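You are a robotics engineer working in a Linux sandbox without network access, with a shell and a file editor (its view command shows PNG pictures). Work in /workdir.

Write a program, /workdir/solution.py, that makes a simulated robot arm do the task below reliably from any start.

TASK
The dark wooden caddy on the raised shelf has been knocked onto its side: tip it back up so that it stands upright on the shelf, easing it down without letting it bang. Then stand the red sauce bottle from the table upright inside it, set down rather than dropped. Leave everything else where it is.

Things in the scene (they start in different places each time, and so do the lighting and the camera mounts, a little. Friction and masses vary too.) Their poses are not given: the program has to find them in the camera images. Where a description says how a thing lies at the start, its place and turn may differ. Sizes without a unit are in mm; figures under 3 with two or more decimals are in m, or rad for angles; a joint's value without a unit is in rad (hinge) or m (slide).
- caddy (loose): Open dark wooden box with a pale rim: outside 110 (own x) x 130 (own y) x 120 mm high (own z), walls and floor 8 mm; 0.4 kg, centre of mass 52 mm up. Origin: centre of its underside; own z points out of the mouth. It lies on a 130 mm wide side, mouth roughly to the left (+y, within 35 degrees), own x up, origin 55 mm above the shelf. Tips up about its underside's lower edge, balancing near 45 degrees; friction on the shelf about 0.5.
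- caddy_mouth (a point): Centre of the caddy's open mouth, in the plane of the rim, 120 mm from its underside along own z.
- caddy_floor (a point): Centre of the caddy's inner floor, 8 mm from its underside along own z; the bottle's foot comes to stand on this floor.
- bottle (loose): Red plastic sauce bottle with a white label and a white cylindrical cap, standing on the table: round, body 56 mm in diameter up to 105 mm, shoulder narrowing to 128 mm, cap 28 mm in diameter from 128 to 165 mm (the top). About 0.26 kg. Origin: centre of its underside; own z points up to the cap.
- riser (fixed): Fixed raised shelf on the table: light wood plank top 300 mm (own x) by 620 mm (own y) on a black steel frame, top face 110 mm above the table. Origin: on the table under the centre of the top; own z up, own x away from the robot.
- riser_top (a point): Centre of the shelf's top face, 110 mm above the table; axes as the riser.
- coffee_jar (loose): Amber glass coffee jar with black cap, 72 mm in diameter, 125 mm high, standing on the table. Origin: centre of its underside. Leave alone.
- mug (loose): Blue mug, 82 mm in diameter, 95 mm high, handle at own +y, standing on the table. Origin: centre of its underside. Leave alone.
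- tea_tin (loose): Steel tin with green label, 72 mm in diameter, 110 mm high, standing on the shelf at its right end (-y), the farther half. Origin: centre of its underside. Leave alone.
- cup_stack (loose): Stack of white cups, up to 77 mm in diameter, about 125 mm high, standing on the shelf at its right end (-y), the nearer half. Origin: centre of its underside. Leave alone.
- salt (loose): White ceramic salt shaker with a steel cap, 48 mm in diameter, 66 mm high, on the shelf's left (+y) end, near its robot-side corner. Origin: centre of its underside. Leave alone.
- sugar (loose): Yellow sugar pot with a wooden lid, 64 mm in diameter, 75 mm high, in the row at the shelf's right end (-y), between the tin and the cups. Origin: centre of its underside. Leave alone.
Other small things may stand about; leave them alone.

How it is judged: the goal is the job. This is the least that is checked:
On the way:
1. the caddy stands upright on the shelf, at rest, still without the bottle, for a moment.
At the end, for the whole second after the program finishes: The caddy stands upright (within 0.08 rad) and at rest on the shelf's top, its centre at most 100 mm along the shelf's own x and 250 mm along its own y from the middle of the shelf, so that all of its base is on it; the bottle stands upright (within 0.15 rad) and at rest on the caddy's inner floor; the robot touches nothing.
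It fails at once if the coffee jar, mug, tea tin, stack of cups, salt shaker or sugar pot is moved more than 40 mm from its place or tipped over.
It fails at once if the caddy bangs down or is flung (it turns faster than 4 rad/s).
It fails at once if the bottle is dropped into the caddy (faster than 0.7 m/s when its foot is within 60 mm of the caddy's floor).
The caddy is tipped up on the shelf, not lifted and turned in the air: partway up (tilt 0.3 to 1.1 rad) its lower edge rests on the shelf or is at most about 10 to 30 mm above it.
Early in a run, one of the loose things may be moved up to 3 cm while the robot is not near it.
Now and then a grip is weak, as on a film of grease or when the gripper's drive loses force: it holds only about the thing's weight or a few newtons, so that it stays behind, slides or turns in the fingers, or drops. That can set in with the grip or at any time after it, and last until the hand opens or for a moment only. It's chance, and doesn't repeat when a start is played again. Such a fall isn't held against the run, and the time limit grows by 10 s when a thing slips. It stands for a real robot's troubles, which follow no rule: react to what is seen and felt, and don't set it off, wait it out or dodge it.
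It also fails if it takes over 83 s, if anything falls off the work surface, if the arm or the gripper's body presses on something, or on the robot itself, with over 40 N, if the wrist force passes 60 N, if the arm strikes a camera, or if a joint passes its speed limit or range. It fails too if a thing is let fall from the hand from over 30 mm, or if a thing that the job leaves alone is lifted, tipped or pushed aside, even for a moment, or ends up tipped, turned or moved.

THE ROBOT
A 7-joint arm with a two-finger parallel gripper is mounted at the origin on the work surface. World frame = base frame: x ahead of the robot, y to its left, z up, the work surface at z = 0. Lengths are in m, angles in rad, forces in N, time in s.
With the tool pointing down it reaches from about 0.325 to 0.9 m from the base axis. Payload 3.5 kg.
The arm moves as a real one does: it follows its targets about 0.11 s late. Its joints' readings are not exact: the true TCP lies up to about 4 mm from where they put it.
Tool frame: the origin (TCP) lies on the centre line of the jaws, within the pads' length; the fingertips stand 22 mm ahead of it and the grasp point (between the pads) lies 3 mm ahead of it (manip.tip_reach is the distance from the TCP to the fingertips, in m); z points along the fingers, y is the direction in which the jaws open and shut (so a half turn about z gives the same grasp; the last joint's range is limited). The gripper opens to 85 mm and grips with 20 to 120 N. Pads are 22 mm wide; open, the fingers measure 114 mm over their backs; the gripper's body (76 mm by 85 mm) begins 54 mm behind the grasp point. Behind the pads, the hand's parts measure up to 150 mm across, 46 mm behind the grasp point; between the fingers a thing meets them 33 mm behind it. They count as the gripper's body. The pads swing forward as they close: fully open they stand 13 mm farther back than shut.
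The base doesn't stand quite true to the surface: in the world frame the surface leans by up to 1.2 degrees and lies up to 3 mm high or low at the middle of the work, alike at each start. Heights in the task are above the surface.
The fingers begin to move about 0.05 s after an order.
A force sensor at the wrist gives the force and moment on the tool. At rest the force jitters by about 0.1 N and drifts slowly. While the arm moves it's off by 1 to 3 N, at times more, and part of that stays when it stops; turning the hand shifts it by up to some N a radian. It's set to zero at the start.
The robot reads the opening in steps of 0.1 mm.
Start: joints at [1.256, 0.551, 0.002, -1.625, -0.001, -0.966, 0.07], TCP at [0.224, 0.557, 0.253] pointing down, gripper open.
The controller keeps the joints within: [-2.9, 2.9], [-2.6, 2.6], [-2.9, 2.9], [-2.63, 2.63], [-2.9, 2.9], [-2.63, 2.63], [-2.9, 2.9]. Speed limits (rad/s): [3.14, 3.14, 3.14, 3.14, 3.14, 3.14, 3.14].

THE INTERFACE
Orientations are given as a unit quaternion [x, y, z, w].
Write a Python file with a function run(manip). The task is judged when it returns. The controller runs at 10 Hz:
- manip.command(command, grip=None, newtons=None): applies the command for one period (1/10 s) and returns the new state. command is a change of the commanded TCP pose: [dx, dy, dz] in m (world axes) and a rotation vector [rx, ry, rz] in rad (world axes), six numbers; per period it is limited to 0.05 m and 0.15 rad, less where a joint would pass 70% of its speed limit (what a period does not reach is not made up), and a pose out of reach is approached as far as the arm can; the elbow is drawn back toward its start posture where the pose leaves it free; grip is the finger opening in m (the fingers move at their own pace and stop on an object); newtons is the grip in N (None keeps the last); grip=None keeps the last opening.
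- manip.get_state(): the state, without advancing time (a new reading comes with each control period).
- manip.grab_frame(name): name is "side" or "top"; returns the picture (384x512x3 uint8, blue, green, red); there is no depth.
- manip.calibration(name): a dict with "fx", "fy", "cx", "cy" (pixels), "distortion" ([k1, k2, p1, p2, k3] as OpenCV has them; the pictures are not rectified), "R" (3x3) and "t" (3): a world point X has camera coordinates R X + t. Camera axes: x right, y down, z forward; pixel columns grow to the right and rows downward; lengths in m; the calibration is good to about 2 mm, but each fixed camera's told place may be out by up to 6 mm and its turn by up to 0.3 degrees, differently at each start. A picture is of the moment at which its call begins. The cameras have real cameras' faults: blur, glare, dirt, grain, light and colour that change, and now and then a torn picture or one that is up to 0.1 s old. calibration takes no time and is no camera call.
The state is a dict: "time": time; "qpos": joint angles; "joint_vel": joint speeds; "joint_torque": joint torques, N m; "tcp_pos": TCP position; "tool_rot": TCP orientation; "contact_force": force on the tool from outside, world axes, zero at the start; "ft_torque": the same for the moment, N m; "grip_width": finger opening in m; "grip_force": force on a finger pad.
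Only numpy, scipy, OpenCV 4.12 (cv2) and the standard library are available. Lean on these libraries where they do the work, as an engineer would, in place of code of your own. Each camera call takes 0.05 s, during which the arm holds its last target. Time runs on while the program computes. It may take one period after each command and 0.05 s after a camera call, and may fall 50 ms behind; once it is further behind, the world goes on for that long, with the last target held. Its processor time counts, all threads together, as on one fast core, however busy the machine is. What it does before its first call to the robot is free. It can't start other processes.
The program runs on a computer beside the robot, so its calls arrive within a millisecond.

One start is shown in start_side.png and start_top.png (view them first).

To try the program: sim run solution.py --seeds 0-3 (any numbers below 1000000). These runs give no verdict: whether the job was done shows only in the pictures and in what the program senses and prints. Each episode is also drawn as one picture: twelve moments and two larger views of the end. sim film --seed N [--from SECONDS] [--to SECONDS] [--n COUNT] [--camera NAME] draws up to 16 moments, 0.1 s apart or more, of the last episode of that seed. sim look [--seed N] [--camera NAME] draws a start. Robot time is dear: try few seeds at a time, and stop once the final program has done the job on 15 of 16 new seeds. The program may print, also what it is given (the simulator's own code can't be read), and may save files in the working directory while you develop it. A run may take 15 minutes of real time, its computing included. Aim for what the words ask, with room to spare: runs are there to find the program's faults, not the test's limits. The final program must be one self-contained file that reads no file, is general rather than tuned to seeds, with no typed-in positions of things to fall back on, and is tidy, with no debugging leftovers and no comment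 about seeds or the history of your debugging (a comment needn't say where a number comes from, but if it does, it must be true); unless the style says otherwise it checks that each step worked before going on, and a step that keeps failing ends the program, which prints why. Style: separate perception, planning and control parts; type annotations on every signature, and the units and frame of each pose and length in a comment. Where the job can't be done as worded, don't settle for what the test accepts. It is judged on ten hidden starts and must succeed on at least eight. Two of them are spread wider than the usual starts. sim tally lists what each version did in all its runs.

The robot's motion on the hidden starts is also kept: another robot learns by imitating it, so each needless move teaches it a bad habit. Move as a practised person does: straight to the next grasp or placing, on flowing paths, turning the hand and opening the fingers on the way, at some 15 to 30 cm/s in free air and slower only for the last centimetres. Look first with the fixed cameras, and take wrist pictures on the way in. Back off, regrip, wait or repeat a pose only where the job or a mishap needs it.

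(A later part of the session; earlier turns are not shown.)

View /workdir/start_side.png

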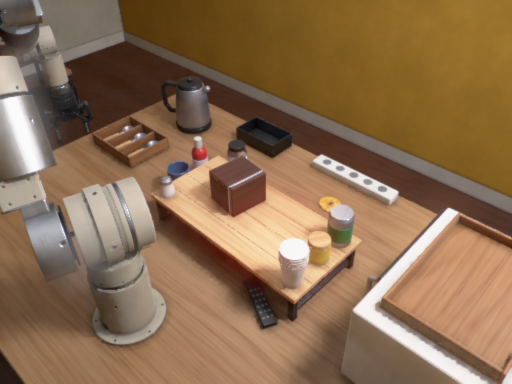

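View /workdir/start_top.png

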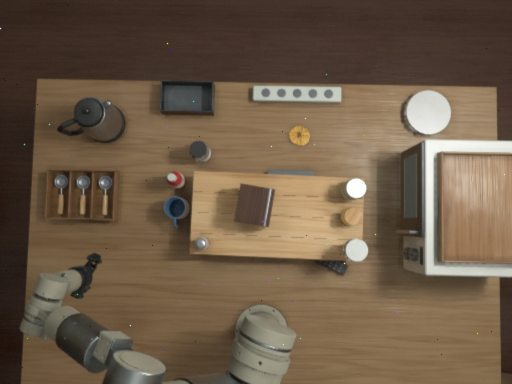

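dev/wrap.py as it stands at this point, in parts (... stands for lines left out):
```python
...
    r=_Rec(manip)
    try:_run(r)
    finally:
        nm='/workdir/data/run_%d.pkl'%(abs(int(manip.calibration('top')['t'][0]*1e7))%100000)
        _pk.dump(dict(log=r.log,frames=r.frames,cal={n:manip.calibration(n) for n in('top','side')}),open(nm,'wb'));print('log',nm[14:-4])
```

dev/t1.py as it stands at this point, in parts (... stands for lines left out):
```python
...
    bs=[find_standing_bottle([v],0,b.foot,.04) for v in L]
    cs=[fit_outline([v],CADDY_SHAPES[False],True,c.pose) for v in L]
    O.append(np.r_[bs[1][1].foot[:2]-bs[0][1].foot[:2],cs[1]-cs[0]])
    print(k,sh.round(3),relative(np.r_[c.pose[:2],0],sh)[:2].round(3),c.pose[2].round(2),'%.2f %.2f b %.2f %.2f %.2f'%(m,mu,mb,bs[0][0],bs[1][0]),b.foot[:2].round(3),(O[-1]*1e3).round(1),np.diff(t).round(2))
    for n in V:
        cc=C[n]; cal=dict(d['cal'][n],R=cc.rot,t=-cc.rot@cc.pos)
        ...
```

```bash
cd /workdir; cat > solution.py <<'E'
"""Tip a fallen caddy upright on its shelf, then stand a sauce bottle inside it.

The hand pinches a side wall of the caddy at the mouth and rolls it up about its lower edge,
which the wrist force keeps on the shelf. The bottle is carried by its cap and set down by touch.

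Units: m, rad, s, N; image positions in pixels (column, row). Unless a comment says otherwise,
poses are in the TABLE frame: the robot's base frame, leant so that the work surface is z = 0.
A "plan pose" is (x, y, yaw) in that frame.
"""
from __future__ import annotations

import itertools
import math
from collections import Counter
from dataclasses import dataclass, replace
from functools import cached_property
from typing import Any, Callable, Iterator, Sequence

import cv2
import numpy as np
from scipy.optimize import least_squares
from scipy.spatial.transform import Rotation, Slerp

Array = np.ndarray
cv2.setNumThreads(1)


class StepFailed(Exception):
    """A step did not work; the message says why."""


# ======================================================================================
# Geometry of the cell and the things (m)
# ======================================================================================

UP = np.array([0.0, 0.0, 1.0])
QUARTER = math.pi / 2

# The table frame in the base frame, from fingertip touches and pictures of the shelf.
TABLE_LEAN = Rotation.from_rotvec([-0.015, -0.008, 0.0])
TABLE_ORIGIN = np.array([0.0, 0.0, -0.0064])

FLANGE_RADIUS, FLANGE_HEIGHT = 0.100, 0.011                    # the robot's foot, about the base's z
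SHELF_DEPTH, SHELF_LENGTH, SHELF_Z = 0.300, 0.620, 0.110       # own x, own y, height of the top
CADDY_X, CADDY_Y, CADDY_Z, WALL = 0.110, 0.130, 0.120, 0.008   # along the caddy's own axes
FLOOR_Z, RIM_Z = SHELF_Z + WALL, SHELF_Z + CADDY_Z             # heights of the upright caddy
BOTTLE_RADIUS, SHOULDER, CAP_WIDTH = 0.028, 0.105, 0.028
# The bottle in slices from the foot up: (height, radius) below, the same above, whether red.
BOTTLE_SLICES = (((0.000, 0.027), (0.028, 0.028), True),
                 ((0.028, 0.028), (0.084, 0.028), False),
                 ((0.084, 0.028), (0.105, 0.028), True),
                 ((0.105, 0.028), (0.120, 0.022), True),
                 ((0.120, 0.022), (0.128, 0.014), True),
                 ((0.128, 0.014), (0.165, 0.014), False))


def heading(yaw: float) -> Array:
    """The level unit vector at `yaw` (rad) from x."""
    return np.array([math.cos(yaw), math.sin(yaw), 0.0])


def place(points: Array, pose: Sequence[float]) -> Array:
    """Points (m) given in the frame of a plan pose, in the table frame."""
    c, s = math.cos(pose[2]), math.sin(pose[2])
    return points @ np.array([[c, s, 0.0], [-s, c, 0.0], [0.0, 0.0, 1.0]]) + [pose[0], pose[1], 0.0]


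def relative(point: Array, pose: Sequence[float]) -> Array:
    """A table-frame point (m) in the frame of a plan pose."""
    return place(point - [pose[0], pose[1], 0.0], (0.0, 0.0, -pose[2]))


def corners(xs: Sequence[float], ys: Sequence[float], zs: Sequence[float]) -> Array:
    """All points with the given coordinates (m)."""
    return np.array(list(itertools.product(xs, ys, zs)))


def ring(height: float, radius: float, count: int) -> Array:
    """Points (m, own frame) on a circle about own z."""
    angle = np.linspace(0.0, 2 * math.pi, count, endpoint=False)
    return np.column_stack([radius * np.cos(angle), radius * np.sin(angle), np.full(count, height)])


@dataclass(frozen=True)
class Caddy:
    """The caddy on the shelf, told by the edge that it rolls on: the edge's middle (m), its
    bearing, and how far the caddy is raised about it (rad; 0 lying, pi/2 upright).

    The EDGE frame has its origin there, x along the edge and y toward the mouth."""
    x: float
    y: float
    yaw: float
    raised: float

    @property
    def pose(self) -> Array:
        return np.array([self.x, self.y, self.yaw, self.raised])

    @property
    def edge(self) -> Array:
        return np.array([self.x, self.y, SHELF_Z])

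    @property
    def middle(self) -> Array:
        """Centre of the inner floor (m) once the caddy is upright."""
        return place(np.array([0.0, -CADDY_X / 2, FLOOR_Z]), self.pose)

    @property
    def upright(self) -> bool:
        return abs(self.raised - QUARTER) < 0.2

    def locate(self, points: Array) -> Array:
        """Edge-frame points (m) in the table frame. Past upright it rests on the opposite edge."""
        c, s = math.cos(self.raised), math.sin(self.raised)
        rolled = points @ np.array([[1.0, 0.0, 0.0], [0.0, c, s], [0.0, -s, c]])
        return place(rolled, (self.x, self.y, self.yaw)) + (SHELF_Z + max(0.0, -CADDY_X * c)) * UP


@dataclass(frozen=True)
class Bottle:
    """`foot`: centre of the underside (m); `axis`: unit vector toward the cap; table frame."""
    foot: Array
    axis: Array

    @property
    def tilt(self) -> float:
        return math.acos(min(1.0, self.axis[2]))


# ======================================================================================
# Perception
# ======================================================================================

CAMERA_ERROR = np.array([0.0035] * 3 + [0.003] * 3)   # spread of the told place (m) and turn (rad)
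# The part of the flange's rim that the arm leaves in view at the start: first bearing, span (rad).
FLANGE_IN_VIEW = {"top": (-0.95, 2.5), "side": (-3.75, 3.65)}
FLANGE_POINTS = TABLE_LEAN.inv().apply(
    np.vstack([ring(z, FLANGE_RADIUS, 48) for z in (0.0, FLANGE_HEIGHT)]) - TABLE_ORIGIN)
SLICE_POINTS = np.array([np.vstack([ring(*low, 16), ring(*high, 16)]) for low, high, _ in BOTTLE_SLICES])
MIN_OUTLINE_MATCH, MIN_BOTTLE_MATCH = 0.28, 0.6


@dataclass(frozen=True)
class Camera:
    """`rot` turns table axes into camera axes; `pos` is in the table frame (m)."""
    matrix: Array
    distortion: Array
    rot: Array
    pos: Array

    @staticmethod
    def from_calibration(told: dict[str, Any]) -> Camera:
        matrix = np.array([[told["fx"], 0.0, told["cx"]], [0.0, told["fy"], told["cy"]], [0.0, 0.0, 1.0]])
        rot = np.asarray(told["R"])
        pos = TABLE_LEAN.inv().apply(-rot.T @ told["t"] - TABLE_ORIGIN)
        return Camera(matrix, np.asarray(told["distortion"]), rot @ TABLE_LEAN.as_matrix(), pos)

    def project(self, points: Array) -> Array:
        """Pixels, in the undistorted picture, of table-frame points (m)."""
        rays = (points - self.pos) @ (self.matrix @ self.rot).T
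        return rays[..., :2] / rays[..., 2:]

    def slide_to(self, point: Array, height: float) -> Array:
        """The point at `height` (m) on the line of sight through `point`."""
        return self.pos + (point - self.pos) * (height - self.pos[2]) / (point[2] - self.pos[2])

    def nudged(self, error: Array) -> Camera:
        """Moved by error[:3] (m, table axes) and turned by error[3:] (rad, camera axes)."""
        return replace(self, rot=cv2.Rodrigues(error[3:])[0] @ self.rot, pos=self.pos + error[:3])


class View:
    """A picture, its camera, and the colour cues that tell the things from their ground."""

    def __init__(self, camera: Camera, frames: Sequence[Array]) -> None:
        image = frames[0]
        if len(frames) == 3:   # the median of three drops grain and a torn picture
            first, second, third = frames
            image = np.maximum(np.minimum(first, second), np.minimum(np.maximum(first, second), third))
        if camera.distortion.any():
            image = cv2.undistort(image, camera.matrix, camera.distortion)
        self.camera = camera
        self._blue, self._green, self._red = cv2.split(image.astype(np.float32))

    @cached_property
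    def pale_wood(self) -> Array:
        """High on the shelf, even in shadow, and on the caddy's rim; lowest on the caddy's body."""
        return self._green - 0.7 * self._blue

    @cached_property
    def warmth(self) -> Array:
        """High on the table, low on the robot's grey paint."""
        return np.log((self._red + 8) / (self._blue + 8))

    @cached_property
    def redness(self) -> Array:
        """High on the bottle's red plastic, near zero on wood and on white."""
        return (self._red - 2 * self._green + self._blue) / (self._red + self._green + self._blue + 40)

    @cached_property
    def red_spots(self) -> Array:
        """Redness of bottle-sized spots over their surroundings."""
        return cv2.blur(self.redness, (11, 11)) - cv2.blur(self.redness, (35, 35))

    @cached_property
    def slope(self) -> Array:
        """Gradient of `pale_wood`, scaled by the local contrast so that exposure drops out."""
        smooth = cv2.GaussianBlur(self.pale_wood, (0, 0), 1.6)
        across, down = cv2.Sobel(smooth, cv2.CV_32F, 1, 0), cv2.Sobel(smooth, cv2.CV_32F, 0, 1)
        size = cv2.magnitude(across, down)
        scale = size + cv2.blur(size, (31, 31)) + 1e-3
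        return cv2.merge([across / scale, down / scale])


def sample(image: Array, pixels: Array) -> Array:
    """The image's values at an (n, m, 2) array of pixels."""
    return cv2.remap(image, pixels.astype(np.float32), None, cv2.INTER_LINEAR, borderMode=cv2.BORDER_REPLICATE)


def silhouette(vertices: Array, pixels: Array, count: int) -> tuple[Array, Array]:
    """Points along the outline of a convex body whose `vertices` (m, any frame) are seen at
    `pixels`, and the outward normals of those points in the image."""
    hull = cv2.convexHull(pixels.astype(np.float32), returnPoints=False).ravel()
    hull = np.append(hull, hull[0])
    sides = np.diff(pixels[hull], axis=0)
    lengths = np.linalg.norm(sides, axis=1)
    starts = np.append(0.0, np.cumsum(lengths))
    along = (np.arange(count) + 0.5) * starts[-1] / count
    side = np.searchsorted(starts, along) - 1
    share = ((along - starts[side]) / lengths[side])[:, None]
    points = (1 - share) * vertices[hull[side]] + share * vertices[hull[side + 1]]
    return points, sides[side, ::-1] * [1.0, -1.0] / lengths[side, None]


class ShelfModel:
    """The shelf's pale top, placed by a plan pose."""
    TOP = corners((-SHELF_DEPTH / 2, SHELF_DEPTH / 2), (-SHELF_LENGTH / 2, SHELF_LENGTH / 2), (SHELF_Z,))

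    @staticmethod
    def locate(points: Array, pose: Sequence[float]) -> Array:
        return place(points, pose)

    def contour(self, pose: Sequence[float], camera: Camera, count: int) -> tuple[Array, Array]:
        """Outline points (m, own frame) and image normals toward the paler side."""
        points, normals = silhouette(self.TOP, camera.project(place(self.TOP, pose)), count)
        return points, -normals


class CaddyModel:
    """The caddy's dark body and dark mouth (m, edge frame), placed by a `Caddy.pose`."""
    BODY = corners((-CADDY_Y / 2, CADDY_Y / 2), (0.0, CADDY_Z), (0.0, CADDY_X))
    MOUTH = corners((WALL - CADDY_Y / 2, CADDY_Y / 2 - WALL), (CADDY_Z,), (WALL, CADDY_X - WALL))

    @staticmethod
    def locate(points: Array, pose: Sequence[float]) -> Array:
        return Caddy(*pose).locate(points)

    def contour(self, pose: Sequence[float], camera: Camera, count: int) -> tuple[Array, Array]:
        """Outline points (m, edge frame) and image normals toward the paler side. Where the
        camera sees the rim, which is as pale as the shelf, the mouth stands in for it."""
        body, mouth = self.locate(self.BODY, pose), self.locate(self.MOUTH, pose)
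        points, normals = silhouette(self.BODY, camera.project(body), count)
        sight = camera.pos - mouth.mean(axis=0)
        facing = (body[2] - body[0]) @ sight / (CADDY_Z * np.linalg.norm(sight))
        if facing < 0.35:
            return points, normals
        keep = (points[:, 1] < CADDY_Z - WALL) & (facing < 0.85)
        inner_points, inner_normals = silhouette(self.MOUTH, camera.project(mouth), count)
        return np.vstack([points[keep], inner_points]), np.vstack([normals[keep], inner_normals])


Model = ShelfModel | CaddyModel
SHELF_MODEL, CADDY_MODEL = ShelfModel(), CaddyModel()


def search_outline(views: Sequence[View], model: Model, region: Sequence[float], span: Sequence[float],
                   step: float, turns: Sequence[Sequence[float]]) -> tuple[float, Array]:
    """Best match (-1..1) and pose of a model, on a grid of `step` (m) that reaches `span` (m) each
    way along the axes of the plan pose `region`. `turns` lists the angles (rad) to try."""
    grid = np.mgrid[-span[0]:span[0] + 1e-6:step, -span[1]:span[1] + 1e-6:step, 0:1].reshape(3, -1).T
    places = place(grid, region)
    found = []
    for turn in turns:
        match = np.zeros(len(places))
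        for view in views:
            points, normals = model.contour((region[0], region[1], *turn), view.camera, 40)
            to_image = (view.camera.matrix @ view.camera.rot).astype(np.float32)
            shifts = to_image @ (places - view.camera.pos).T.astype(np.float32)
            offsets = to_image @ model.locate(points, (0.0, 0.0, *turn)).T.astype(np.float32)
            column, row, depth = shifts[:, :, None] + offsets[:, None, :]
            slopes = cv2.remap(view.slope, column / depth, row / depth, cv2.INTER_LINEAR)
            match += slopes.reshape(len(places), -1) @ normals.astype(np.float32).ravel() / len(points)
        found.append((float(match.max()) / len(views), np.append(places[match.argmax(), :2], turn)))
    return max(found, key=lambda entry: entry[0])


@dataclass(frozen=True)
class Edges:
    """Where outline points were seen in a picture (pixels), with their normals and weights."""
    seen: Array
    normals: Array
    weights: Array

    @staticmethod
    def find(cue: Array, pixels: Array, normals: Array, reach: float) -> Edges:
        """Take the steepest rise of `cue` along each normal, within `reach` pixels."""
        steps = np.arange(-reach - 1.0, reach + 1.01, 0.25)
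        lines = pixels[:, None] + steps[None, :, None] * normals[:, None]
        tangents = (normals[:, ::-1] * [1.0, -1.0])[:, None]
        profiles = sum(sample(cue, lines + shift * tangents) for shift in (-1.0, 0.0, 1.0))
        rises = cv2.GaussianBlur(profiles[:, 8:] - profiles[:, :-8], (7, 1), 1.5)
        peak, height = rises.argmax(axis=1), rises.max(axis=1)
        weights = np.clip(height / max(np.percentile(height, 70), 1e-6), 0.0, 1.0)
        weights[(peak == 0) | (peak == rises.shape[1] - 1)] = 0.0
        return Edges(pixels + steps[4 + peak, None] * normals, normals, weights)

    def misfit(self, pixels: Array) -> Array:
        """Weighted gaps (pixels) between the model's points and the edges, outliers softened."""
        gaps = np.einsum("ij,ij->i", pixels - self.seen, self.normals)
        return self.weights * gaps / (1.0 + (gaps / 0.7) ** 2) ** 0.35


def fit_outline(views: Sequence[View], model: Model, guess: Array, free: int = 3) -> tuple[float, Array]:
    """Match and pose of a model after refining the first `free` numbers of its pose on the edges."""
    def misfit(values: Array) -> Array:
        trial = np.append(values, guess[free:])
        return np.concatenate([edges.misfit(camera.project(model.locate(points, trial)))
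                               for camera, points, edges in found])

    pose = np.array(guess)
    for reach in (4.0, 3.0, 2.0):
        found = []
        for view in views:
            points, normals = model.contour(pose, view.camera, 64)
            pixels = view.camera.project(model.locate(points, pose))
            found.append((view.camera, points, Edges.find(view.pale_wood, pixels, normals, reach)))
        pose[:free] = least_squares(misfit, pose[:free], x_scale=[0.003, 0.003, 0.03, 0.03][:free],
                                    ftol=1e-3, max_nfev=10).x
    return search_outline(views, model, pose, (0.0, 0.0), 1.0, [pose[2:]])[0], pose


def register_cameras(views: dict[str, View], caddy: Caddy) -> dict[str, Camera]:
    """Correct the told camera poses so that both see the robot's foot at the origin, and the
    lying caddy in one place. The state is the caddy's plan pose and each camera's scaled error."""
    def cameras(state: Array) -> dict[str, Camera]:
        errors = state[3:].reshape(-1, 6) * CAMERA_ERROR
        return {name: view.camera.nudged(error) for (name, view), error in zip(views.items(), errors)}

    def misfit(state: Array) -> Array:
        parts = [state[3:]]
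        for name, camera in cameras(state).items():
            rim, rim_edges, body, body_edges = found[name]
            parts += [rim_edges.misfit(camera.project(rim)),
                      body_edges.misfit(camera.project(Caddy(*state[:3], 0.0).locate(body)))]
        return np.concatenate(parts)

    state = np.concatenate([caddy.pose[:3], np.zeros(6 * len(views))])
    found = {}
    for reach in (6.0, 2.5):
        caddy = Caddy(*state[:3], 0.0)
        for name, camera in cameras(state).items():
            rim, rim_normals = silhouette(FLANGE_POINTS, camera.project(FLANGE_POINTS), 96)
            first, span = FLANGE_IN_VIEW[name]
            keep = (np.arctan2(rim[:, 1], rim[:, 0]) - first) % (2 * math.pi) < span
            body, body_normals = CADDY_MODEL.contour(caddy.pose, camera, 64)
            found[name] = (
                rim[keep], Edges.find(views[name].warmth, camera.project(rim[keep]), rim_normals[keep], reach),
                body, Edges.find(views[name].pale_wood, camera.project(caddy.locate(body)), body_normals, reach))
        state = least_squares(misfit, state, x_scale="jac", ftol=1e-3, max_nfev=10).x
    return cameras(state)


def find_shelf(views: Sequence[View]) -> Array:
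    """The shelf's plan pose, searched for over the table ahead of the robot."""
    yaws = np.radians(np.arange(-20, 21, 2.5))[:, None]
    _, pose = search_outline(views, SHELF_MODEL, (0.58, 0.0, 0.0), (0.24, 0.27), 0.012, yaws)
    match, pose = fit_outline(views, SHELF_MODEL, pose)
    if match < MIN_OUTLINE_MATCH:
        raise StepFailed("the shelf is not to be seen")
    return pose


def find_caddy(views: Sequence[View], region: Sequence[float], span: Sequence[float], yaws: Sequence[float],
               raised: Sequence[float], tilted: bool = False) -> Caddy | None:
    """The caddy with its edge within `span` (m) of the plan pose `region`, starting from the listed
    angles (rad). If it may be `tilted`, how far it is raised is fitted too."""
    _, pose = search_outline(views, CADDY_MODEL, region, span, 0.007, list(itertools.product(yaws, raised)))
    match, pose = fit_outline(views, CADDY_MODEL, pose, 4 if tilted else 3)
    return Caddy(*pose) if match >= MIN_OUTLINE_MATCH else None


class BottleWindow:
    """The redness about a point in one view, to be compared with drawings of the bottle."""
    FINE = 4   # drawn pixels per picture pixel

    def __init__(self, view: View, centre: Array, radius: float) -> None:
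        """`centre` in the table frame and `radius` in m."""
        self.camera = view.camera
        half = math.ceil(radius * self.camera.matrix[0, 0] / np.linalg.norm(centre - self.camera.pos))
        middle = np.round(self.camera.project(centre))
        self.corner, self.size = middle - half, 2 * half + 1
        self.seen = self._normalised(cv2.getRectSubPix(view.redness, (self.size, self.size), tuple(middle)))

    @staticmethod
    def _normalised(patch: Array) -> Array:
        values = cv2.GaussianBlur(patch, (0, 0), 0.9).ravel().astype(float)
        values -= values.mean()
        return values / (np.linalg.norm(values) + 1e-9)

    def drawn(self, bottle: Bottle) -> Array:
        """The bottle's red parts as this window would show them, normalised like `seen`."""
        across = np.cross(bottle.axis, UP if abs(bottle.axis[2]) < 0.7 else heading(0.0))
        across /= np.linalg.norm(across)
        points = SLICE_POINTS @ np.array([across, np.cross(bottle.axis, across), bottle.axis]) + bottle.foot
        pixels = (self.camera.project(points) - self.corner + 0.5) * self.FINE - 0.5
        slices = list(zip(np.round(pixels * 16).astype(np.int32), BOTTLE_SLICES))
        if bottle.axis @ (self.camera.pos - bottle.foot) < 0:
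            slices.reverse()
        canvas = np.zeros((self.size * self.FINE,) * 2, np.uint8)
        for outline, (_, _, red) in slices:
            cv2.fillConvexPoly(canvas, cv2.convexHull(outline), 255 * red, cv2.LINE_AA, 4)
        patch = cv2.resize(canvas, (self.size, self.size), interpolation=cv2.INTER_AREA)
        return self._normalised(patch.astype(np.float32))

    def match(self, bottle: Bottle) -> float:
        """Correlation (-1..1) of the drawing with the picture."""
        return float(self.drawn(bottle) @ self.seen)


def fit_bottle(windows: Sequence[BottleWindow], model: Callable[[Array], Bottle], count: int) -> tuple[float, Bottle]:
    """Match and pose after fitting the `count` parameters of `model` (m of travel from the first
    guess). A window in which the bottle is partly hidden is left out of a second pass."""
    def misfit(shift: Array) -> Array:
        return np.concatenate([window.drawn(model(shift)) - window.seen for window in windows])

    def jacobian(shift: Array) -> Array:
        return np.column_stack([(misfit(shift + d) - misfit(shift - d)) / 0.002 for d in 0.001 * np.eye(count)])

    shift = np.zeros(count)
    while True:
        shift = least_squares(misfit, shift, jacobian, x_scale=0.01, ftol=3e-3, max_nfev=8).x
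        matches = [window.match(model(shift)) for window in windows]
        if max(matches) - min(matches) < 0.12:
            return float(np.mean(matches)), model(shift)
        windows = [windows[int(np.argmax(matches))]]


def reddest_spot(views: Sequence[View], centre: Array, span: float) -> Array:
    """The point level with `centre`, and within `span` (m) of it, that looks reddest."""
    along = np.arange(-span, span + 1e-6, 0.007)
    points = np.stack(np.broadcast_arrays(centre[0] + along[:, None], centre[1] + along, centre[2]), axis=-1)
    redness = sum(sample(view.red_spots, view.camera.project(points)) for view in views)
    return points[np.unravel_index(np.argmax(redness), redness.shape)]


def find_standing_bottle(views: Sequence[View], near: Array, span: float) -> Bottle | None:
    """The bottle standing with its foot level with `near` and within `span` (m) of it."""
    shoulder = reddest_spot(views, near + SHOULDER * UP, span)
    foot = shoulder - SHOULDER * UP
    windows = [BottleWindow(view, shoulder, 0.055) for view in views]
    match, bottle = fit_bottle(windows, lambda shift: Bottle(foot + np.append(shift, 0.0), UP), 2)
    return bottle if match >= MIN_BOTTLE_MATCH else None


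def in_caddy(point: Array, caddy: Caddy) -> bool:
    """Whether a point (m) lies over the upright caddy's footprint."""
    x, y, _ = relative(point, (*caddy.middle[:2], caddy.yaw))
    return caddy.upright and abs(x) < CADDY_Y / 2 and abs(y) < CADDY_X / 2


def on_shelf(point: Array, shelf: Array) -> bool:
    """Whether a point (m) lies over the shelf, given the shelf's plan pose."""
    x, y, _ = relative(point, shelf)
    return abs(x) < SHELF_DEPTH / 2 and abs(y) < SHELF_LENGTH / 2


def find_fallen_bottle(top: View, side: View, shelf: Array, caddy: Caddy) -> Bottle | None:
    """The bottle wherever it has come to rest: standing or lying on the table or the shelf,
    standing or leaning in the caddy, or lying across its rim."""
    spot = reddest_spot([top], np.array([0.55, 0.1, SHOULDER]), 0.6)
    guesses = []
    for level in (0.0, SHELF_Z, FLOOR_Z, RIM_Z):
        axes = [] if level == RIM_Z else [UP]
        if level != FLOOR_Z:
            axes += [heading(yaw) for yaw in np.linspace(0.0, 2 * math.pi, 20, endpoint=False)]
        for axis, red_at in itertools.product(axes, (SHOULDER, 0.014)):
            red = top.camera.slide_to(spot, level + (red_at if axis[2] else BOTTLE_RADIUS))
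            bottle = Bottle(red - red_at * axis, axis)
            middle = bottle.foot + 0.06 * axis
            support = FLOOR_Z if in_caddy(middle, caddy) else SHELF_Z if on_shelf(middle, shelf) else 0.0
            if support == min(level, FLOOR_Z):
                windows = [BottleWindow(view, red, 0.14) for view in (top, side)]
                guesses.append((windows[0].match(bottle) + 0.5 * windows[1].match(bottle), level, bottle))

    def refined(level: float, guess: Bottle) -> tuple[float, Bottle]:
        def model(shift: Array) -> Bottle:
            """shift[:2] moves the shoulder; the rest swings the bottle about it."""
            axis = guess.axis
            if not axis[2]:
                axis = heading(math.atan2(axis[1], axis[0]) + shift[2] / 0.1)
            elif len(shift) == 4:
                axis = Rotation.from_rotvec(np.append(shift[2:], 0.0) / 0.1).apply(UP)
            foot = guess.foot + SHOULDER * (guess.axis - axis) + np.append(shift[:2], 0.0)
            return Bottle(np.append(foot[:2], level + BOTTLE_RADIUS * math.hypot(*axis[:2])), axis)

        windows = [BottleWindow(view, guess.foot + 0.07 * guess.axis, 0.10) for view in (top, side)]
        return fit_bottle(windows, model, 3 if not guess.axis[2] else 4 if level == FLOOR_Z else 2)

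    guesses.sort(key=lambda entry: -entry[0])
    match, bottle = max((refined(level, guess) for _, level, guess in guesses[:3]),
                        key=lambda entry: entry[0], default=(0.0, None))
    return bottle if match >= MIN_BOTTLE_MATCH else None


class Eyes:
    """The two fixed cameras, and the looks that the job takes with them."""

    def __init__(self, manip: Any) -> None:
        self._manip = manip
        self._cameras = {name: Camera.from_calibration(manip.calibration(name)) for name in ("top", "side")}

    def views(self, frames: int = 1, names: Sequence[str] = ("top", "side")) -> list[View]:
        return [View(self._cameras[name], [self._manip.grab_frame(name) for _ in range(frames)]) for name in names]

    def survey(self) -> tuple[Array, Caddy, Bottle]:
        """The first look: correct the cameras; return the shelf's plan pose, the caddy, the bottle."""
        views = self.views(3)
        shelf = find_shelf(views)
        caddy = find_caddy(views, shelf, (0.14, 0.21), np.radians(np.arange(-42, 43, 7)), [0.0])
        if caddy is None:
            raise StepFailed("the caddy is not to be seen")
        self._cameras = register_cameras(dict(zip(self._cameras, views)), caddy)
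        for view, camera in zip(views, self._cameras.values()):
            view.camera = camera
        bottle = find_standing_bottle(views, np.array([0.55, 0.2, 0.0]), 0.5)
        if bottle is None:
            raise StepFailed("the bottle is not to be seen")
        return (fit_outline(views, SHELF_MODEL, shelf)[1],
                Caddy(*fit_outline(views, CADDY_MODEL, caddy.pose)[1]), bottle)

    def moved_caddy(self, caddy: Caddy) -> Caddy | None:
        """The lying caddy's new pose if it is no longer where it was. One glance usually tells."""
        for frames, names in ((1, ("top",)), (3, ("top", "side"))):
            seen = find_caddy(self.views(frames, names), caddy.pose, (0.049, 0.049),
                              caddy.yaw + np.linspace(-0.3, 0.3, 7), [0.0])
            if seen and np.linalg.norm(seen.edge - caddy.edge) < 0.004 and abs(seen.yaw - caddy.yaw) < 0.06:
                return None
        if seen is None:
            raise StepFailed("the caddy is not to be seen")
        return seen

    def raised_caddy(self, expected: Caddy, glance: Sequence[View]) -> Caddy:
        """The caddy, which should now be upright. Any other finding is checked with a longer look."""
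        seen = find_caddy(glance, expected.pose, (0.021, 0.021), [expected.yaw], [QUARTER], tilted=True)
        if seen is None or abs(seen.raised - QUARTER) > LEVEL_ENOUGH:
            seen = find_caddy(self.views(3), expected.pose, (0.035, 0.07), expected.yaw + np.array([-0.15, 0.0, 0.15]),
                              np.radians(np.arange(0, 121, 7.5)), tilted=True)
        if seen is None:
            raise StepFailed("the caddy is not to be seen")
        return seen

    def standing_bottle(self, expected: Bottle, glance: Sequence[View]) -> Bottle:
        """The bottle, which should be where it was. Any other finding is checked with a longer look."""
        seen = find_standing_bottle(glance, expected.foot, 0.049)
        if seen and np.linalg.norm(seen.foot - expected.foot) < 0.003:
            return expected
        seen = find_standing_bottle(self.views(3), expected.foot, 0.049)
        if seen is None:
            raise StepFailed("the bottle is not where it stood")
        return seen

    def after_mishap(self, shelf: Array, caddy: Caddy) -> tuple[Caddy | None, Bottle | None]:
        """The caddy, lying or upright, and the bottle, each None if it is hidden."""
        views = self.views(3)
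        seen = find_caddy(views, caddy.pose, (0.07, 0.07), caddy.yaw + np.linspace(-0.6, 0.6, 11), [0.0, QUARTER])
        return seen, find_fallen_bottle(*views, shelf, seen or caddy)


# ======================================================================================
# Planning
# ======================================================================================

PERIOD = 0.1                             # s
FREE_SPEED, ACCELERATION = 0.28, 0.7     # m/s, m/s^2
TURN_SPEED = 1.0                         # rad/s
HAND_LENGTH, WRIST_REACH = 0.316, 0.80   # m: wrist to TCP; easy distance of the wrist from the base axis
HAND_DOWN = Rotation.from_matrix([[0, 1, 0], [1, 0, 0], [0, 0, -1]])   # fingers down, jaws along x
PINCH_PITCH = math.radians(35)           # the fingers point this far below level into the mouth
PINCH_DEPTH = 0.014                      # m, TCP inside the plane of the rim
CAP_GRIP = 0.151                         # m, TCP from the bottle's foot along its axis
CLEAR_Z = RIM_Z + 0.06                   # m, TCP height at which the empty hand passes over everything
LEVEL_ENOUGH = 0.05                      # rad off upright at which the caddy may be let go


@dataclass(frozen=True)
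class Pose:
    """A TCP pose in the table frame (m)."""
    pos: Array
    rot: Rotation

    def moved(self, shift: Array) -> Pose:
        return Pose(self.pos + shift, self.rot)

    def backed(self, distance: float) -> Pose:
        """Drawn back by `distance` (m) along the fingers."""
        return self.moved(-distance * self.rot.apply(UP))

    def at_height(self, height: float) -> Pose:
        """Moved straight up or down to `height` (m)."""
        return self.moved((height - self.pos[2]) * UP)


@dataclass(frozen=True)
class Waypoint:
    """The path cuts this corner from `blend` (m) before it; `speed` (m/s) limits the leg to it."""
    pose: Pose
    blend: float = 0.0
    speed: float = FREE_SPEED


def hand(yaw: float, lean: float = 0.0) -> Rotation:
    """Jaws level at `yaw`; the fingers swung by `lean` from straight down, about the jaws (rad)."""
    return Rotation.from_euler("xz", [lean, yaw]) * HAND_DOWN


def plan_path(start: Pose, waypoints: Sequence[Waypoint], end_speed: float = 0.0) -> list[Pose]:
    """One pose per control period along a path with rounded corners and ramped speed (m/s)."""
    knots = np.array([start.pos] + [w.pose.pos for w in waypoints])
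    rots = Rotation.concatenate([start.rot] + [w.pose.rot for w in waypoints])
    legs = np.maximum(np.linalg.norm(np.diff(knots, axis=0), axis=1),
                      0.02 * (rots[1:] * rots[:-1].inv()).magnitude() + 1e-5)
    marks = np.append(0.0, np.cumsum(legs))
    along = np.linspace(0.0, marks[-1], 400)

    def interpolate(at: Array, known: Array, values: Array) -> Array:
        return np.column_stack([np.interp(at, known, column) for column in values.T])

    points = interpolate(along, marks, knots)
    blends = [0.0] + [w.blend for w in waypoints[:-1]] + [0.0]
    for i in range(1, len(waypoints)):
        before = blends[i] * min(1.0, legs[i - 1] / (blends[i - 1] + blends[i] + 1e-9))
        after = blends[i] * min(1.0, legs[i] / (blends[i] + blends[i + 1] + 1e-9))
        inside = (along > marks[i] - before) & (along < marks[i] + after)
        u = ((along[inside] - marks[i] + before) / (before + after + 1e-9))[:, None]
        enter, leave = interpolate(np.array([marks[i] - before, marks[i] + after]), marks, knots)
        points[inside] = (1 - u) ** 2 * enter + 2 * u * (1 - u) * knots[i] + u ** 2 * leave

    # The hand's turn is spread over each leg with a soft start and finish.
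    leg = np.minimum(np.searchsorted(marks, along, side="right") - 1, len(legs) - 1)
    share = (along - marks[leg]) / legs[leg]
    turned = np.minimum(marks[leg] + legs[leg] * share ** 2 * (3 - 2 * share), marks[-1])
    turn_at = Slerp(marks, rots)
    turns = turn_at(turned)

    steps = np.diff(points, axis=0)
    angles = (turns[1:] * turns[:-1].inv()).magnitude()
    lengths = np.maximum(np.linalg.norm(steps, axis=1), 0.02 * angles + 1e-9)
    bends = np.linalg.norm(np.diff(steps / lengths[:, None], axis=0), axis=1) / lengths[1:]
    limit = np.array([w.speed for w in waypoints])[leg]
    limit[1:-1] = np.minimum(limit[1:-1], np.sqrt(1.5 * ACCELERATION / (bends + 1e-9)))
    limit[1:] = np.minimum(limit[1:], TURN_SPEED * lengths / (angles + 1e-9))
    limit[0], limit[-1] = 0.0, min(end_speed, limit[-1])
    gain = 2 * ACCELERATION * np.append(0.0, np.cumsum(lengths))
    squared = np.minimum(np.minimum.accumulate(limit ** 2 - gain) + gain,
                         np.minimum.accumulate((limit ** 2 + gain)[::-1])[::-1] - gain)
    speeds = np.sqrt(np.maximum(squared, 1e-12))
    times = np.append(0.0, np.cumsum(2 * lengths / (speeds[1:] + speeds[:-1])))

    ticks = np.linspace(0.0, times[-1], math.ceil(times[-1] / PERIOD) + 1)[1:]
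    return list(map(Pose, interpolate(ticks, times, points), turn_at(np.interp(ticks, times, turned))))


def plan_pinch(caddy: Caddy, side: float) -> Pose:
    """The grip on the lying caddy's farther (`side` +1) or nearer (-1) wall, at the mouth."""
    point = np.array([side * (CADDY_Y - WALL) / 2, CADDY_Z - PINCH_DEPTH, CADDY_X / 2 + 0.002])
    return Pose(caddy.locate(point), hand(caddy.yaw, PINCH_PITCH - QUARTER))


def choose_wall(caddy: Caddy) -> float:
    """The farther wall, away from the salt, unless that stretches the arm."""
    wrist = plan_pinch(caddy, 1.0).backed(HAND_LENGTH).pos
    return 1.0 if np.linalg.norm(wrist[:2]) < WRIST_REACH else -1.0


def plan_upright(caddy: Caddy, shelf: Array) -> Caddy:
    """Where the caddy is to stand: as it rolls, but drawn along if that would leave it near an
    edge of the shelf or the row of things at its right end."""
    natural = relative(caddy.middle, shelf)[:2]
    shift = np.clip(natural, [-0.055, -0.105], [0.055, 0.12]) - natural
    x, y, _ = place(np.append(shift, 0.0), (caddy.x, caddy.y, shelf[2]))
    return Caddy(x, y, caddy.yaw, QUARTER)


def plan_roll(start: Pose, caddy: Caddy, goal: Caddy) -> list[Pose]:
    """One pose per period for the hand that rolls the caddy on its edge to `goal`."""
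    angle = goal.raised - caddy.raised
    pivot = caddy.edge if angle > 0 else caddy.locate(CADDY_X * UP)
    poses = []
    for time in np.linspace(0.0, 1.0, round(2.5 * math.sqrt(abs(angle)) / PERIOD) + 2)[1:]:
        share = time ** 2 * (3 - 2 * time)
        turn = Rotation.from_rotvec(share * angle * heading(caddy.yaw))
        poses.append(Pose(pivot + share * (goal.edge - caddy.edge) + turn.apply(start.pos - pivot), turn * start.rot))
    return poses


def route_to_mouth(start: Pose, pinch: Pose) -> list[Waypoint]:
    """Come in above the caddy's height, drop in front of the mouth, and enter along the fingers."""
    entry = [Waypoint(pinch.backed(0.035), speed=0.16), Waypoint(pinch, speed=0.09)]
    before = pinch.backed(0.075)
    outward = (before.pos - pinch.pos) * [1.0, 1.0, 0.0] / (0.075 * math.cos(PINCH_PITCH))
    back = (start.pos - before.pos) * [1.0, 1.0, 0.0]
    if np.linalg.norm(back) < 0.09 and back @ outward > -0.02:
        return [Waypoint(pinch.backed(0.06), 0.02)] + entry
    back /= max(np.linalg.norm(back), 0.07)
    back += outward * max(0.0, 0.3 - back @ outward)
    return [Waypoint(before.moved(0.07 * back + 0.05 * UP), 0.06), Waypoint(before, 0.025)] + entry


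def plan_cap_grip(bottle: Bottle, shelf: Array, caddy: Caddy) -> tuple[Pose, Pose]:
    """The TCP at the bottle's cap, and the TCP once the bottle so held stands in the caddy."""
    seat = caddy.middle + CAP_GRIP * UP
    if bottle.tilt < 0.1:
        # From above, with the hand's narrow side toward the corner of the shelf that holds the salt.
        x, y, _ = relative(bottle.foot, shelf) - [0.04 - SHELF_DEPTH / 2, SHELF_LENGTH / 2 - 0.035, 0.0]
        yaw = shelf[2] + (min(math.atan2(-x, y), 1.2) if x < 0.0 and math.hypot(x, y) < 0.14 else 0.0)
        return Pose(bottle.foot + CAP_GRIP * bottle.axis, hand(yaw)), Pose(seat, hand(yaw))

    # Leaning or lying: jaws across the lean, and the hand tilted part of the way toward the cap.
    # The yaws are those that keep the last joint in range and the wrist to one side of the caddy.
    yaw = math.atan2(bottle.axis[1], bottle.axis[0]) + QUARTER
    half_turns = math.floor((yaw + 2.2) / math.pi)
    yaw, sign = yaw - half_turns * math.pi, -1.0 if half_turns % 2 else 1.0
    lean = min(bottle.tilt, math.radians(25))
    grip = Pose(bottle.foot + (CAP_GRIP + 0.002) * bottle.axis + 0.003 * UP, hand(yaw, sign * lean))
    seat_yaw = yaw if lean == bottle.tilt else 0.0 if yaw > -QUARTER else -math.pi
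    return grip, Pose(seat + 0.003 * UP, hand(seat_yaw, sign * (lean - bottle.tilt)))


def route_to_cap(start: Pose, grip: Pose) -> list[Waypoint]:
    """Rise clear, cross over, and come straight down onto the cap."""
    near = grip.moved(0.035 * UP)
    if np.linalg.norm((start.pos - grip.pos)[:2]) < 0.04:
        return [Waypoint(near, 0.015, 0.16), Waypoint(grip, speed=0.10)]
    height = max(CLEAR_Z, grip.pos[2] + 0.07)
    rise = [Waypoint(start.at_height(height + 0.015), 0.04)] if start.pos[2] < height - 0.02 else []
    return rise + [Waypoint(grip.at_height(height), 0.07), Waypoint(near), Waypoint(grip, speed=0.10)]


def route_into_caddy(start: Pose, seat: Pose) -> list[Waypoint]:
    """Lift the bottle clear of its neighbours, carry it over the rim, lower it to just above `seat`."""
    lower = [Waypoint(seat.moved(0.04 * UP), speed=0.2), Waypoint(seat.moved(0.004 * UP), speed=0.07)]
    if np.linalg.norm(start.pos - seat.pos) < 0.07:   # it only leans in the caddy
        return [Waypoint(start.moved(0.02 * UP), 0.01, 0.07), Waypoint(seat.moved(0.02 * UP), 0.01, 0.07), lower[1]]
    height = seat.pos[2] - FLOOR_Z + RIM_Z + 0.055
    return [Waypoint(start.at_height(height), 0.10), Waypoint(seat.at_height(height), 0.05)] + lower


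# ======================================================================================
# Control
# ======================================================================================

BUMP_FORCE = 12.0                         # N, change of the wrist force that stops a free move
WALL_OPENING, CAP_OPENING = 0.045, 0.070  # m
WALL_GRIP, CAP_GRIP_FORCE, LYING_GRIP = 60.0, 20.0, 100.0   # N
MAX_TRIES = 3                             # failures of one kind that end the program


class Arm:
    """Steps the TCP through table-frame poses, and takes out the servo's standing error."""

    def __init__(self, manip: Any) -> None:
        self._manip = manip
        self._read(manip.get_state())
        self.target = self._sent = self.pose
        self._error = np.zeros(6)           # measured less sent: m and rad, table axes
        self.opening: float | None = None   # m, sent with each step
        self._newtons: float | None = None

    def _read(self, state: dict[str, Any]) -> None:
        to_table = TABLE_LEAN.inv()
        self.pose = Pose(to_table.apply(state["tcp_pos"] - TABLE_ORIGIN),
                         to_table * Rotation.from_quat(state["tool_rot"]))
        self.force = to_table.apply(state["contact_force"])   # N, on the tool, table axes
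        self.width = float(state["grip_width"])               # m
        self.pad_force = float(state["grip_force"])           # N

    def step(self, target: Pose, learn: bool = True) -> None:
        """One period toward `target`. Don't `learn` the standing error while pressing on something."""
        before = self._sent
        shift = target.pos - self._error[:3] - before.pos
        turn = (Rotation.from_rotvec(-self._error[3:]) * target.rot * before.rot.inv()).as_rotvec()
        shift *= 0.049 / max(np.linalg.norm(shift), 0.049)
        turn *= 0.149 / max(np.linalg.norm(turn), 0.149)
        command = TABLE_LEAN.apply([shift, turn]).ravel()
        self._read(self._manip.command(command, grip=self.opening, newtons=self._newtons))
        self._sent, self.target = Pose(before.pos + shift, Rotation.from_rotvec(turn) * before.rot), target
        if learn:   # the arm runs one period behind what is sent
            error = np.append(self.pose.pos - before.pos, (self.pose.rot * before.rot.inv()).as_rotvec())
            self._error += 0.25 * (error - self._error)

    def hold(self, periods: int = 1) -> None:
        for _ in range(periods):
            self.step(self.target, learn=False)

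    def travel(self, waypoints: Sequence[Waypoint], end_speed: float = 0.0) -> Iterator[float]:
        """Follow the waypoints, yielding the straight distance (m) still to go after each period."""
        forces = [self.force]
        for pose in plan_path(self.target, waypoints, end_speed):
            self.step(pose)
            yield float(np.linalg.norm(waypoints[-1].pose.pos - pose.pos))
            if len(forces) > 3 and np.linalg.norm(self.force - np.median(forces[-12:], axis=0)) > BUMP_FORCE:
                self.step(self.pose, learn=False)
                raise StepFailed("the hand bumped into something")
            forces.append(self.force)

    def move(self, waypoints: Sequence[Waypoint]) -> None:
        for _ in self.travel(waypoints):
            pass

    def start_closing(self, newtons: float) -> None:
        self.opening, self._newtons = 0.0, newtons
        self.step(self.target)

    def finish_closing(self) -> None:
        """Wait until the pads press or the fingers stop."""
        for _ in range(10):
            width = self.width
            self.hold()
            if self.pad_force > 0.6 * self._newtons or width - self.width < 0.001:
                break

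    def holds(self, thickness: float) -> bool:
        """Whether something about `thickness` (m) wide is between the fingers."""
        return self.opening == 0.0 and abs(self.width - thickness) < 0.004

    def open(self, opening: float) -> None:
        """Let go: return once the fingers have parted enough for the hand to leave."""
        parted = min(self.width + 0.012, opening - 0.002)
        self.opening = opening
        for _ in range(8):
            self.hold()
            if self.width >= parted:
                break

    def press_down(self, force_z: float, travel: float) -> bool:
        """Creep down by at most `travel` (m); whether the upward force came to pass `force_z` (N)."""
        for _ in range(round(travel / 0.001)):
            if self.force[2] > force_z:
                break
            self.step(self.target.moved(-0.001 * UP), learn=False)
        return bool(self.force[2] > force_z)


class Job:
    """The steps of the task, each checked, and what is known of the scene between them."""

    def __init__(self, manip: Any) -> None:
        self.eyes, self.arm = Eyes(manip), Arm(manip)
        self.lookout = self.arm.target.at_height(CLEAR_Z)   # the arm hides nothing from here
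        self.shelf, self.caddy, self.bottle = self.eyes.survey()

    def run(self) -> None:
        """Do what is left to do; after a failed step, look again and go on from what is seen."""
        failures: Counter[str] = Counter()
        while True:
            try:
                if failures:
                    self.take_stock()
                if not self.caddy.upright:
                    self.right_caddy()
                if not self.bottle_is_seated():
                    self.move_bottle()
                return
            except StepFailed as failure:
                failures[str(failure)] += 1
                if failures[str(failure)] == MAX_TRIES:
                    raise
                print(f"Trying again: {failure}.")

    def bottle_is_seated(self) -> bool:
        foot = self.bottle.foot
        return in_caddy(foot, self.caddy) and foot[2] < FLOOR_Z + 0.02 and self.bottle.tilt < 0.12

    def right_caddy(self) -> None:
        """Pinch the caddy's wall, roll it upright, and let go once it is seen to stand flat."""
        arm = self.arm
        self.reach_into_mouth()
        arm.start_closing(WALL_GRIP)
        unloaded = arm.force[2]
        arm.finish_closing()
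        if not arm.holds(WALL):
            raise StepFailed("the fingers missed the caddy's wall")
        goal = plan_upright(self.caddy, self.shelf)
        for _ in range(MAX_TRIES):
            self.roll_caddy(goal, unloaded)
            glance = self.eyes.views()
            self.caddy = self.eyes.raised_caddy(goal, glance)
            if abs(self.caddy.raised - QUARTER) <= LEVEL_ENOUGH:
                break
            print("The caddy has turned in the fingers; rolling it on.")
            goal = replace(self.caddy, raised=QUARTER)
        else:
            raise StepFailed("the caddy will not stand flat")
        self.caddy = replace(self.caddy, raised=QUARTER)
        arm.open(WALL_OPENING)
        self.bottle = self.eyes.standing_bottle(self.bottle, glance)

    def reach_into_mouth(self) -> None:
        """Bring the fingers astride the wall, with a last glance in case the caddy was moved."""
        arm, side = self.arm, choose_wall(self.caddy)
        arm.opening = WALL_OPENING
        way = arm.travel(route_to_mouth(arm.target, plan_pinch(self.caddy, side)))
        next(left for left in way if left < 0.095)
        if moved := self.eyes.moved_caddy(self.caddy):
            self.caddy = moved
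            way = arm.travel(route_to_mouth(arm.target, plan_pinch(self.caddy, side)))
        for _ in way:
            pass

    def roll_caddy(self, goal: Caddy, unloaded: float) -> None:
        """Roll the held caddy to `goal`, trimming the hand's height so that the shelf bears most of
        the weight. `unloaded` is the upward wrist force (N) with an empty hand."""
        arm = self.arm
        trim = 0.0   # m, upward
        for pose in plan_roll(arm.target, self.caddy, goal):
            for _ in range(15):   # the roll waits while the edge presses hard
                excess = arm.force[2] - unloaded + 0.5
                trim += np.clip(excess * (0.00005 if excess > 0 else 0.00012), -0.0006, 0.0015)
                trim = max(trim, -0.03)
                arm.step(pose.moved(trim * UP), learn=excess < 6.0)
                if not arm.holds(WALL):
                    raise StepFailed("the caddy slipped from the fingers")
                if arm.force[2] - unloaded < BUMP_FORCE:
                    break
            else:
                raise StepFailed("the caddy jammed")
        if not arm.press_down(unloaded - 1.0, 0.015):
            print("The caddy is not felt to rest on the shelf.")

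    def move_bottle(self) -> None:
        """Take the bottle by its cap, set it down in the caddy, and see that it stands there."""
        arm = self.arm
        grip, _ = plan_cap_grip(self.bottle, self.shelf, self.caddy)
        standing = self.bottle.tilt < 0.1
        for _ in arm.travel(route_to_cap(arm.target, grip)):
            if arm.pose.pos[2] > RIM_Z + 0.025 or arm.opening != WALL_OPENING:
                arm.opening = CAP_OPENING if standing else CAP_OPENING - 0.015
        arm.start_closing(CAP_GRIP_FORCE if standing else LYING_GRIP)
        unloaded = arm.force[2]
        if not in_caddy(grip.pos, self.caddy):
            self.check_caddy()
        arm.finish_closing()
        if not arm.holds(CAP_WIDTH):
            raise StepFailed("the fingers missed the bottle's cap")

        _, seat = plan_cap_grip(self.bottle, self.shelf, self.caddy)
        self.set_bottle_down(seat, unloaded)
        arm.open(CAP_OPENING)
        arm.move([Waypoint(arm.target.at_height(seat.pos[2] + 0.065))])
        for frames in (1, 3):
            seen = find_standing_bottle(self.eyes.views(frames, ("side",)), self.caddy.middle, 0.028)
            if seen and np.linalg.norm(seen.foot - self.caddy.middle) < 0.022:
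                return
        raise StepFailed("the bottle is not seen to stand in the caddy")

    def check_caddy(self) -> None:
        """See that the caddy, left to itself, stands upright, and note just where."""
        for frames in (1, 3):
            seen = find_caddy(self.eyes.views(frames), self.caddy.pose, (0.021, 0.021), [self.caddy.yaw], [0.0, QUARTER])
            if seen and seen.upright and (frames == 3 or np.linalg.norm(seen.edge - self.caddy.edge) < 0.005):
                self.caddy = seen
                return
        raise StepFailed("the caddy is not seen to stand upright")

    def set_bottle_down(self, seat: Pose, unloaded: float) -> None:
        """Carry the held bottle into the caddy until the floor takes its weight. `unloaded` is the
        upward wrist force (N) with an empty hand."""
        arm = self.arm
        carried = []   # N, upward wrist force on the way
        for left in arm.travel(route_into_caddy(arm.target, seat), end_speed=0.01):
            if not arm.holds(CAP_WIDTH):
                raise StepFailed("the bottle slipped from the fingers")
            if left < 0.04 and len(carried) > 8 and arm.force[2] > np.median(carried[-8:]) + 4.0:
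                arm.step(arm.pose, learn=False)   # it has slid down in the fingers and touched early
                return
            carried.append(arm.force[2])
        if not arm.press_down(np.median(carried[-5:]) + 1.8, 0.015) and arm.holds(CAP_WIDTH):
            print("The bottle is not felt to rest on the caddy's floor.")

    def take_stock(self) -> None:
        """After a failed step: free the hand, then find the caddy and the bottle at rest."""
        arm = self.arm
        arm.open(WALL_OPENING if not self.caddy.upright else CAP_OPENING)
        clear = arm.target.backed(0.07)
        if arm.target.pos[2] < CLEAR_Z + 0.04:
            arm.move([Waypoint(clear, speed=0.16)])
        at_lookout, before = False, None
        for _ in range(12):
            caddy, bottle = self.eyes.after_mishap(self.shelf, self.caddy)
            if caddy and bottle:
                still = bottle.tilt < 0.1 and np.linalg.norm(bottle.foot - self.bottle.foot) < 0.01
                if still or (before and np.linalg.norm(bottle.foot - before.foot) < 0.004):
                    self.caddy, self.bottle = caddy, bottle
                    return
                before = bottle
            elif not at_lookout:
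                height = max(arm.target.pos[2], CLEAR_Z + 0.04)
                arm.move([Waypoint(arm.target.at_height(height), 0.04), Waypoint(self.lookout.at_height(height))])
                at_lookout = True
        raise StepFailed("the caddy or the bottle is not to be found at rest")


def run(manip: Any) -> None:
    """Do the job, or say why it could not be done."""
    try:
        Job(manip).run()
        print("Done: the bottle stands in the upright caddy.")
    except StepFailed as failure:
        print(f"Stopping: {failure}.")
E
cat > dev/wrap.py <<'E'


# appended to the solution for development runs: records everything
import pickle as _pk
_run=run
_T=[0]
_pr=print
def print(*a): _pr('%.1f'%_T[0],*a)
_fo=fit_outline
def fit_outline(v,m,g,free=3):
    r=_fo(v,m,g,free)
    if m is CADDY_MODEL: print(' caddy %d %.2f'%(len(v),r[0]),r[1].round(3))
    return r
_fb=fit_bottle
def fit_bottle(w,m,c):
    r=_fb(w,m,c); print(' bottle %.2f'%r[0],np.round([x.match(r[1]) for x in w],2),r[1].foot.round(3),r[1].axis.round(2) if c>2 else '');return r
class _Rec:
    def __init__(s,m): s.m=m;s.log=[];s.frames=[];s.tip_reach=m.tip_reach;s.t=0
    def calibration(s,n): return s.m.calibration(n)
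    def get_state(s): return s.m.get_state()
    def grab_frame(s,n):
        f=s.m.grab_frame(n);s.frames.append((s.t,n,f));return f
    def command(s,c,grip=None,newtons=None):
        st=s.m.command(c,grip=grip,newtons=newtons);_T[0]=s.t=st['time'];s.log.append((np.array(c),grip,newtons,st));return st
def run(manip):
    r=_Rec(manip)
    try:_run(r)
    finally:
        nm='/workdir/data/run_%d.pkl'%(abs(int(manip.calibration('top')['t'][0]*1e7))%100000)
        _pk.dump(dict(log=r.log,frames=r.frames,cal={n:manip.calibration(n) for n in('top','side')}),open(nm,'wb'));print('log',nm[14:-4])
E
cat > dev/t2.py <<'E'
import sys;sys.path.insert(0,'..')
from com import load
from solution import *
import time
class M:
    def __init__(s,d): s.d=d;s.i=0
    def calibration(s,n): return s.d['cal'][n]
    def grab_frame(s,n): s.i+=1;return s.d[n][s.i%3]
for k in range(24):
    e=Eyes(M(load(k)));t=time.process_time();sh,c,b=e.survey();t1=time.process_time();mv=e.moved_caddy(c);t2=time.process_time()
    c2,b2=e.after_mishap(sh,c);t3=time.process_time()
    print(k,sh.round(3),c.pose.round(3),b.foot.round(3),mv,choose_wall(c),((plan_upright(c,sh).edge-c.edge)*1e3).round(),(c2.pose-c.pose).round(3),(b2.foot-b.foot).round(3),'%.2f %.2f %.2f'%(t1-t,t2-t1,t3-t2))
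E
cd dev; OMP_NUM_THREADS=1 python3 t2.py
```

```text
0 [ 0.454 -0.059 -0.08 ] [ 0.476 -0.032  0.012  0.   ] [0.455 0.36  0.   ] None 1.0 [0. 0. 0.] [-0. -0.  0.  0.] [-0. -0.  0.] 0.20 0.01 0.15
1 [ 0.619 -0.137 -0.066] [ 0.626 -0.124 -0.549  0.   ] [0.397 0.329 0.   ] None -1.0 [0. 0. 0.] [0. 0. 0. 0.] [-0. -0.  0.] 0.19 0.01 0.13
2 [ 0.572 -0.147  0.072] [ 0.561 -0.158 -0.11   0.   ] [0.456 0.32  0.   ] None 1.0 [0. 0. 0.] [ 0. -0.  0.  0.] [0. 0. 0.] 0.17 0.01 0.10
3 [ 0.556 -0.155 -0.071] [ 0.562 -0.169 -0.455  0.   ] [0.486 0.494 0.   ] None 1.0 [0. 0. 0.] [-0. -0. -0.  0.] [0. 0. 0.] 0.13 0.01 0.09
4 [ 0.576 -0.063  0.015] [ 0.552 -0.074 -0.38   0.   ] [0.514 0.402 0.   ] None 1.0 [0. 0. 0.] [-0. -0. -0.  0.] [0. 0. 0.] 0.13 0.01 0.08
5 [ 0.446 -0.044 -0.021] [ 0.477 -0.038 -0.267  0.   ] [0.595 0.343 0.   ] None 1.0 [0. 0. 0.] [ 0.    -0.     0.001  0.   ] [-0.  0.  0.] 0.13 0.01 0.10
6 [ 0.496 -0.143 -0.038] [ 0.469 -0.158 -0.525  0.   ] [0.613 0.296 0.   ] None 1.0 [0. 0. 0.] [0.    0.    0.001 0.   ] [0.    0.001 0.   ] 0.15 0.01 0.09
7 [ 0.544 -0.028  0.045] [ 0.567 -0.04  -0.17   0.   ] [0.483 0.377 0.   ] None 1.0 [0. 0. 0.] [ 0. -0. -0.  0.] [-0. -0.  0.] 0.14 0.01 0.10
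8 [ 0.556 -0.01  -0.042] [0.545 0.016 0.132 0.   ] [0.574 0.428 0.   ] None 1.0 [0. 0. 0.] [0.    0.    0.003 0.   ] [0. 0. 0.] 0.14 0.01 0.11
9 [ 0.588 -0.111  0.042] [ 0.601 -0.083  0.307  0.   ] [0.373 0.389 0.   ] None 1.0 [0. 0. 0.] [-0. -0. -0.  0.] [0. 0. 0.] 0.19 0.01 0.12
10 [ 0.557 -0.155 -0.057] [ 0.557 -0.189  0.134  0.   ] [0.41  0.336 0.   ] None 1.0 [0. 0. 0.] [-0.    -0.    -0.002  0.   ] [0. 0. 0.] 0.14 0.01 0.12
11 [ 0.46  -0.022 -0.05 ] [ 0.45  -0.046 -0.486  0.   ] [0.547 0.403 0.   ] None 1.0 [0. 0. 0.] [ 0.    -0.     0.002  0.   ] [ 0. -0.  0.] 0.15 0.01 0.14
12 [ 0.496 -0.129 -0.068] [ 0.48  -0.097 -0.495  0.   ] [0.537 0.41  0.   ] None 1.0 [0. 0. 0.] [-0.  0. -0.  0.] [0.    0.001 0.   ] 0.17 0.01 0.12
13 [ 0.62  -0.103 -0.038] [ 0.595 -0.071 -0.565  0.   ] [0.622 0.336 0.   ] None -1.0 [0. 0. 0.] [-0.     0.    -0.002  0.   ] [0.    0.001 0.   ] 0.13 0.01 0.08
14 [ 0.483 -0.052  0.063] [ 0.491 -0.051  0.141  0.   ] [0.537 0.337 0.   ] None 1.0 [0. 0. 0.] [0.    0.    0.001 0.   ] [-0.001  0.     0.   ] 0.12 0.01 0.13
15 [ 0.599 -0.094 -0.025] [ 0.607 -0.136  0.18   0.   ] [0.434 0.369 0.   ] None 1.0 [0. 0. 0.] [-0.  0.  0.  0.] [0. 0. 0.] 0.17 0.01 0.10
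16 [ 0.538  0.016 -0.072] [ 0.54  -0.016 -0.313  0.   ] [0.524 0.438 0.   ] None 1.0 [0. 0. 0.] [ 0.    -0.     0.002  0.   ] [0. 0. 0.] 0.12 0.01 0.12
17 [ 0.472 -0.045 -0.02 ] [ 0.455 -0.059 -0.028  0.   ] [0.481 0.333 0.   ] None 1.0 [0. 0. 0.] [-0.  0. -0.  0.] [-0.  0.  0.] 0.16 0.01 0.11
18 [ 0.47  -0.13  -0.069] [ 0.501 -0.13  -0.108  0.   ] [0.651 0.245 0.   ] None 1.0 [0. 0. 0.] [0.    0.    0.002 0.   ] [-0.001 -0.     0.   ] 0.15 0.01 0.13
19 [ 0.574 -0.075  0.005] [ 0.57  -0.112  0.316  0.   ] [0.572 0.319 0.   ] None 1.0 [0. 0. 0.] [-0.     0.    -0.001  0.   ] [-0.    -0.001  0.   ] 0.16 0.01 0.12
20 [ 0.546 -0.075 -0.066] [ 0.536 -0.06  -0.141  0.   ] [0.382 0.45  0.   ] None 1.0 [0. 0. 0.] [0. 0. 0. 0.] [0. 0. 0.] 0.17 0.01 0.14
21 [ 0.537 -0.037 -0.067] [ 0.547 -0.004 -0.504  0.   ] [0.532 0.394 0.   ] None -1.0 [0. 0. 0.] [ 0.    -0.     0.002  0.   ] [-0.  0.  0.] 0.17 0.01 0.14
22 [ 0.65  -0.091  0.022] [ 0.648 -0.058  0.212  0.   ] [0.564 0.335 0.   ] None 1.0 [0. 0. 0.] [-0.    -0.     0.001  0.   ] [-0.  0.  0.] 0.16 0.01 0.13
23 [ 0.611 -0.045 -0.063] [ 0.622 -0.021 -0.414  0.   ] [0.36  0.281 0.   ] None -1.0 [0. 0. 0.] [-0.    -0.    -0.001  0.   ] [0. 0. 0.] 0.17 0.01 0.10
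```

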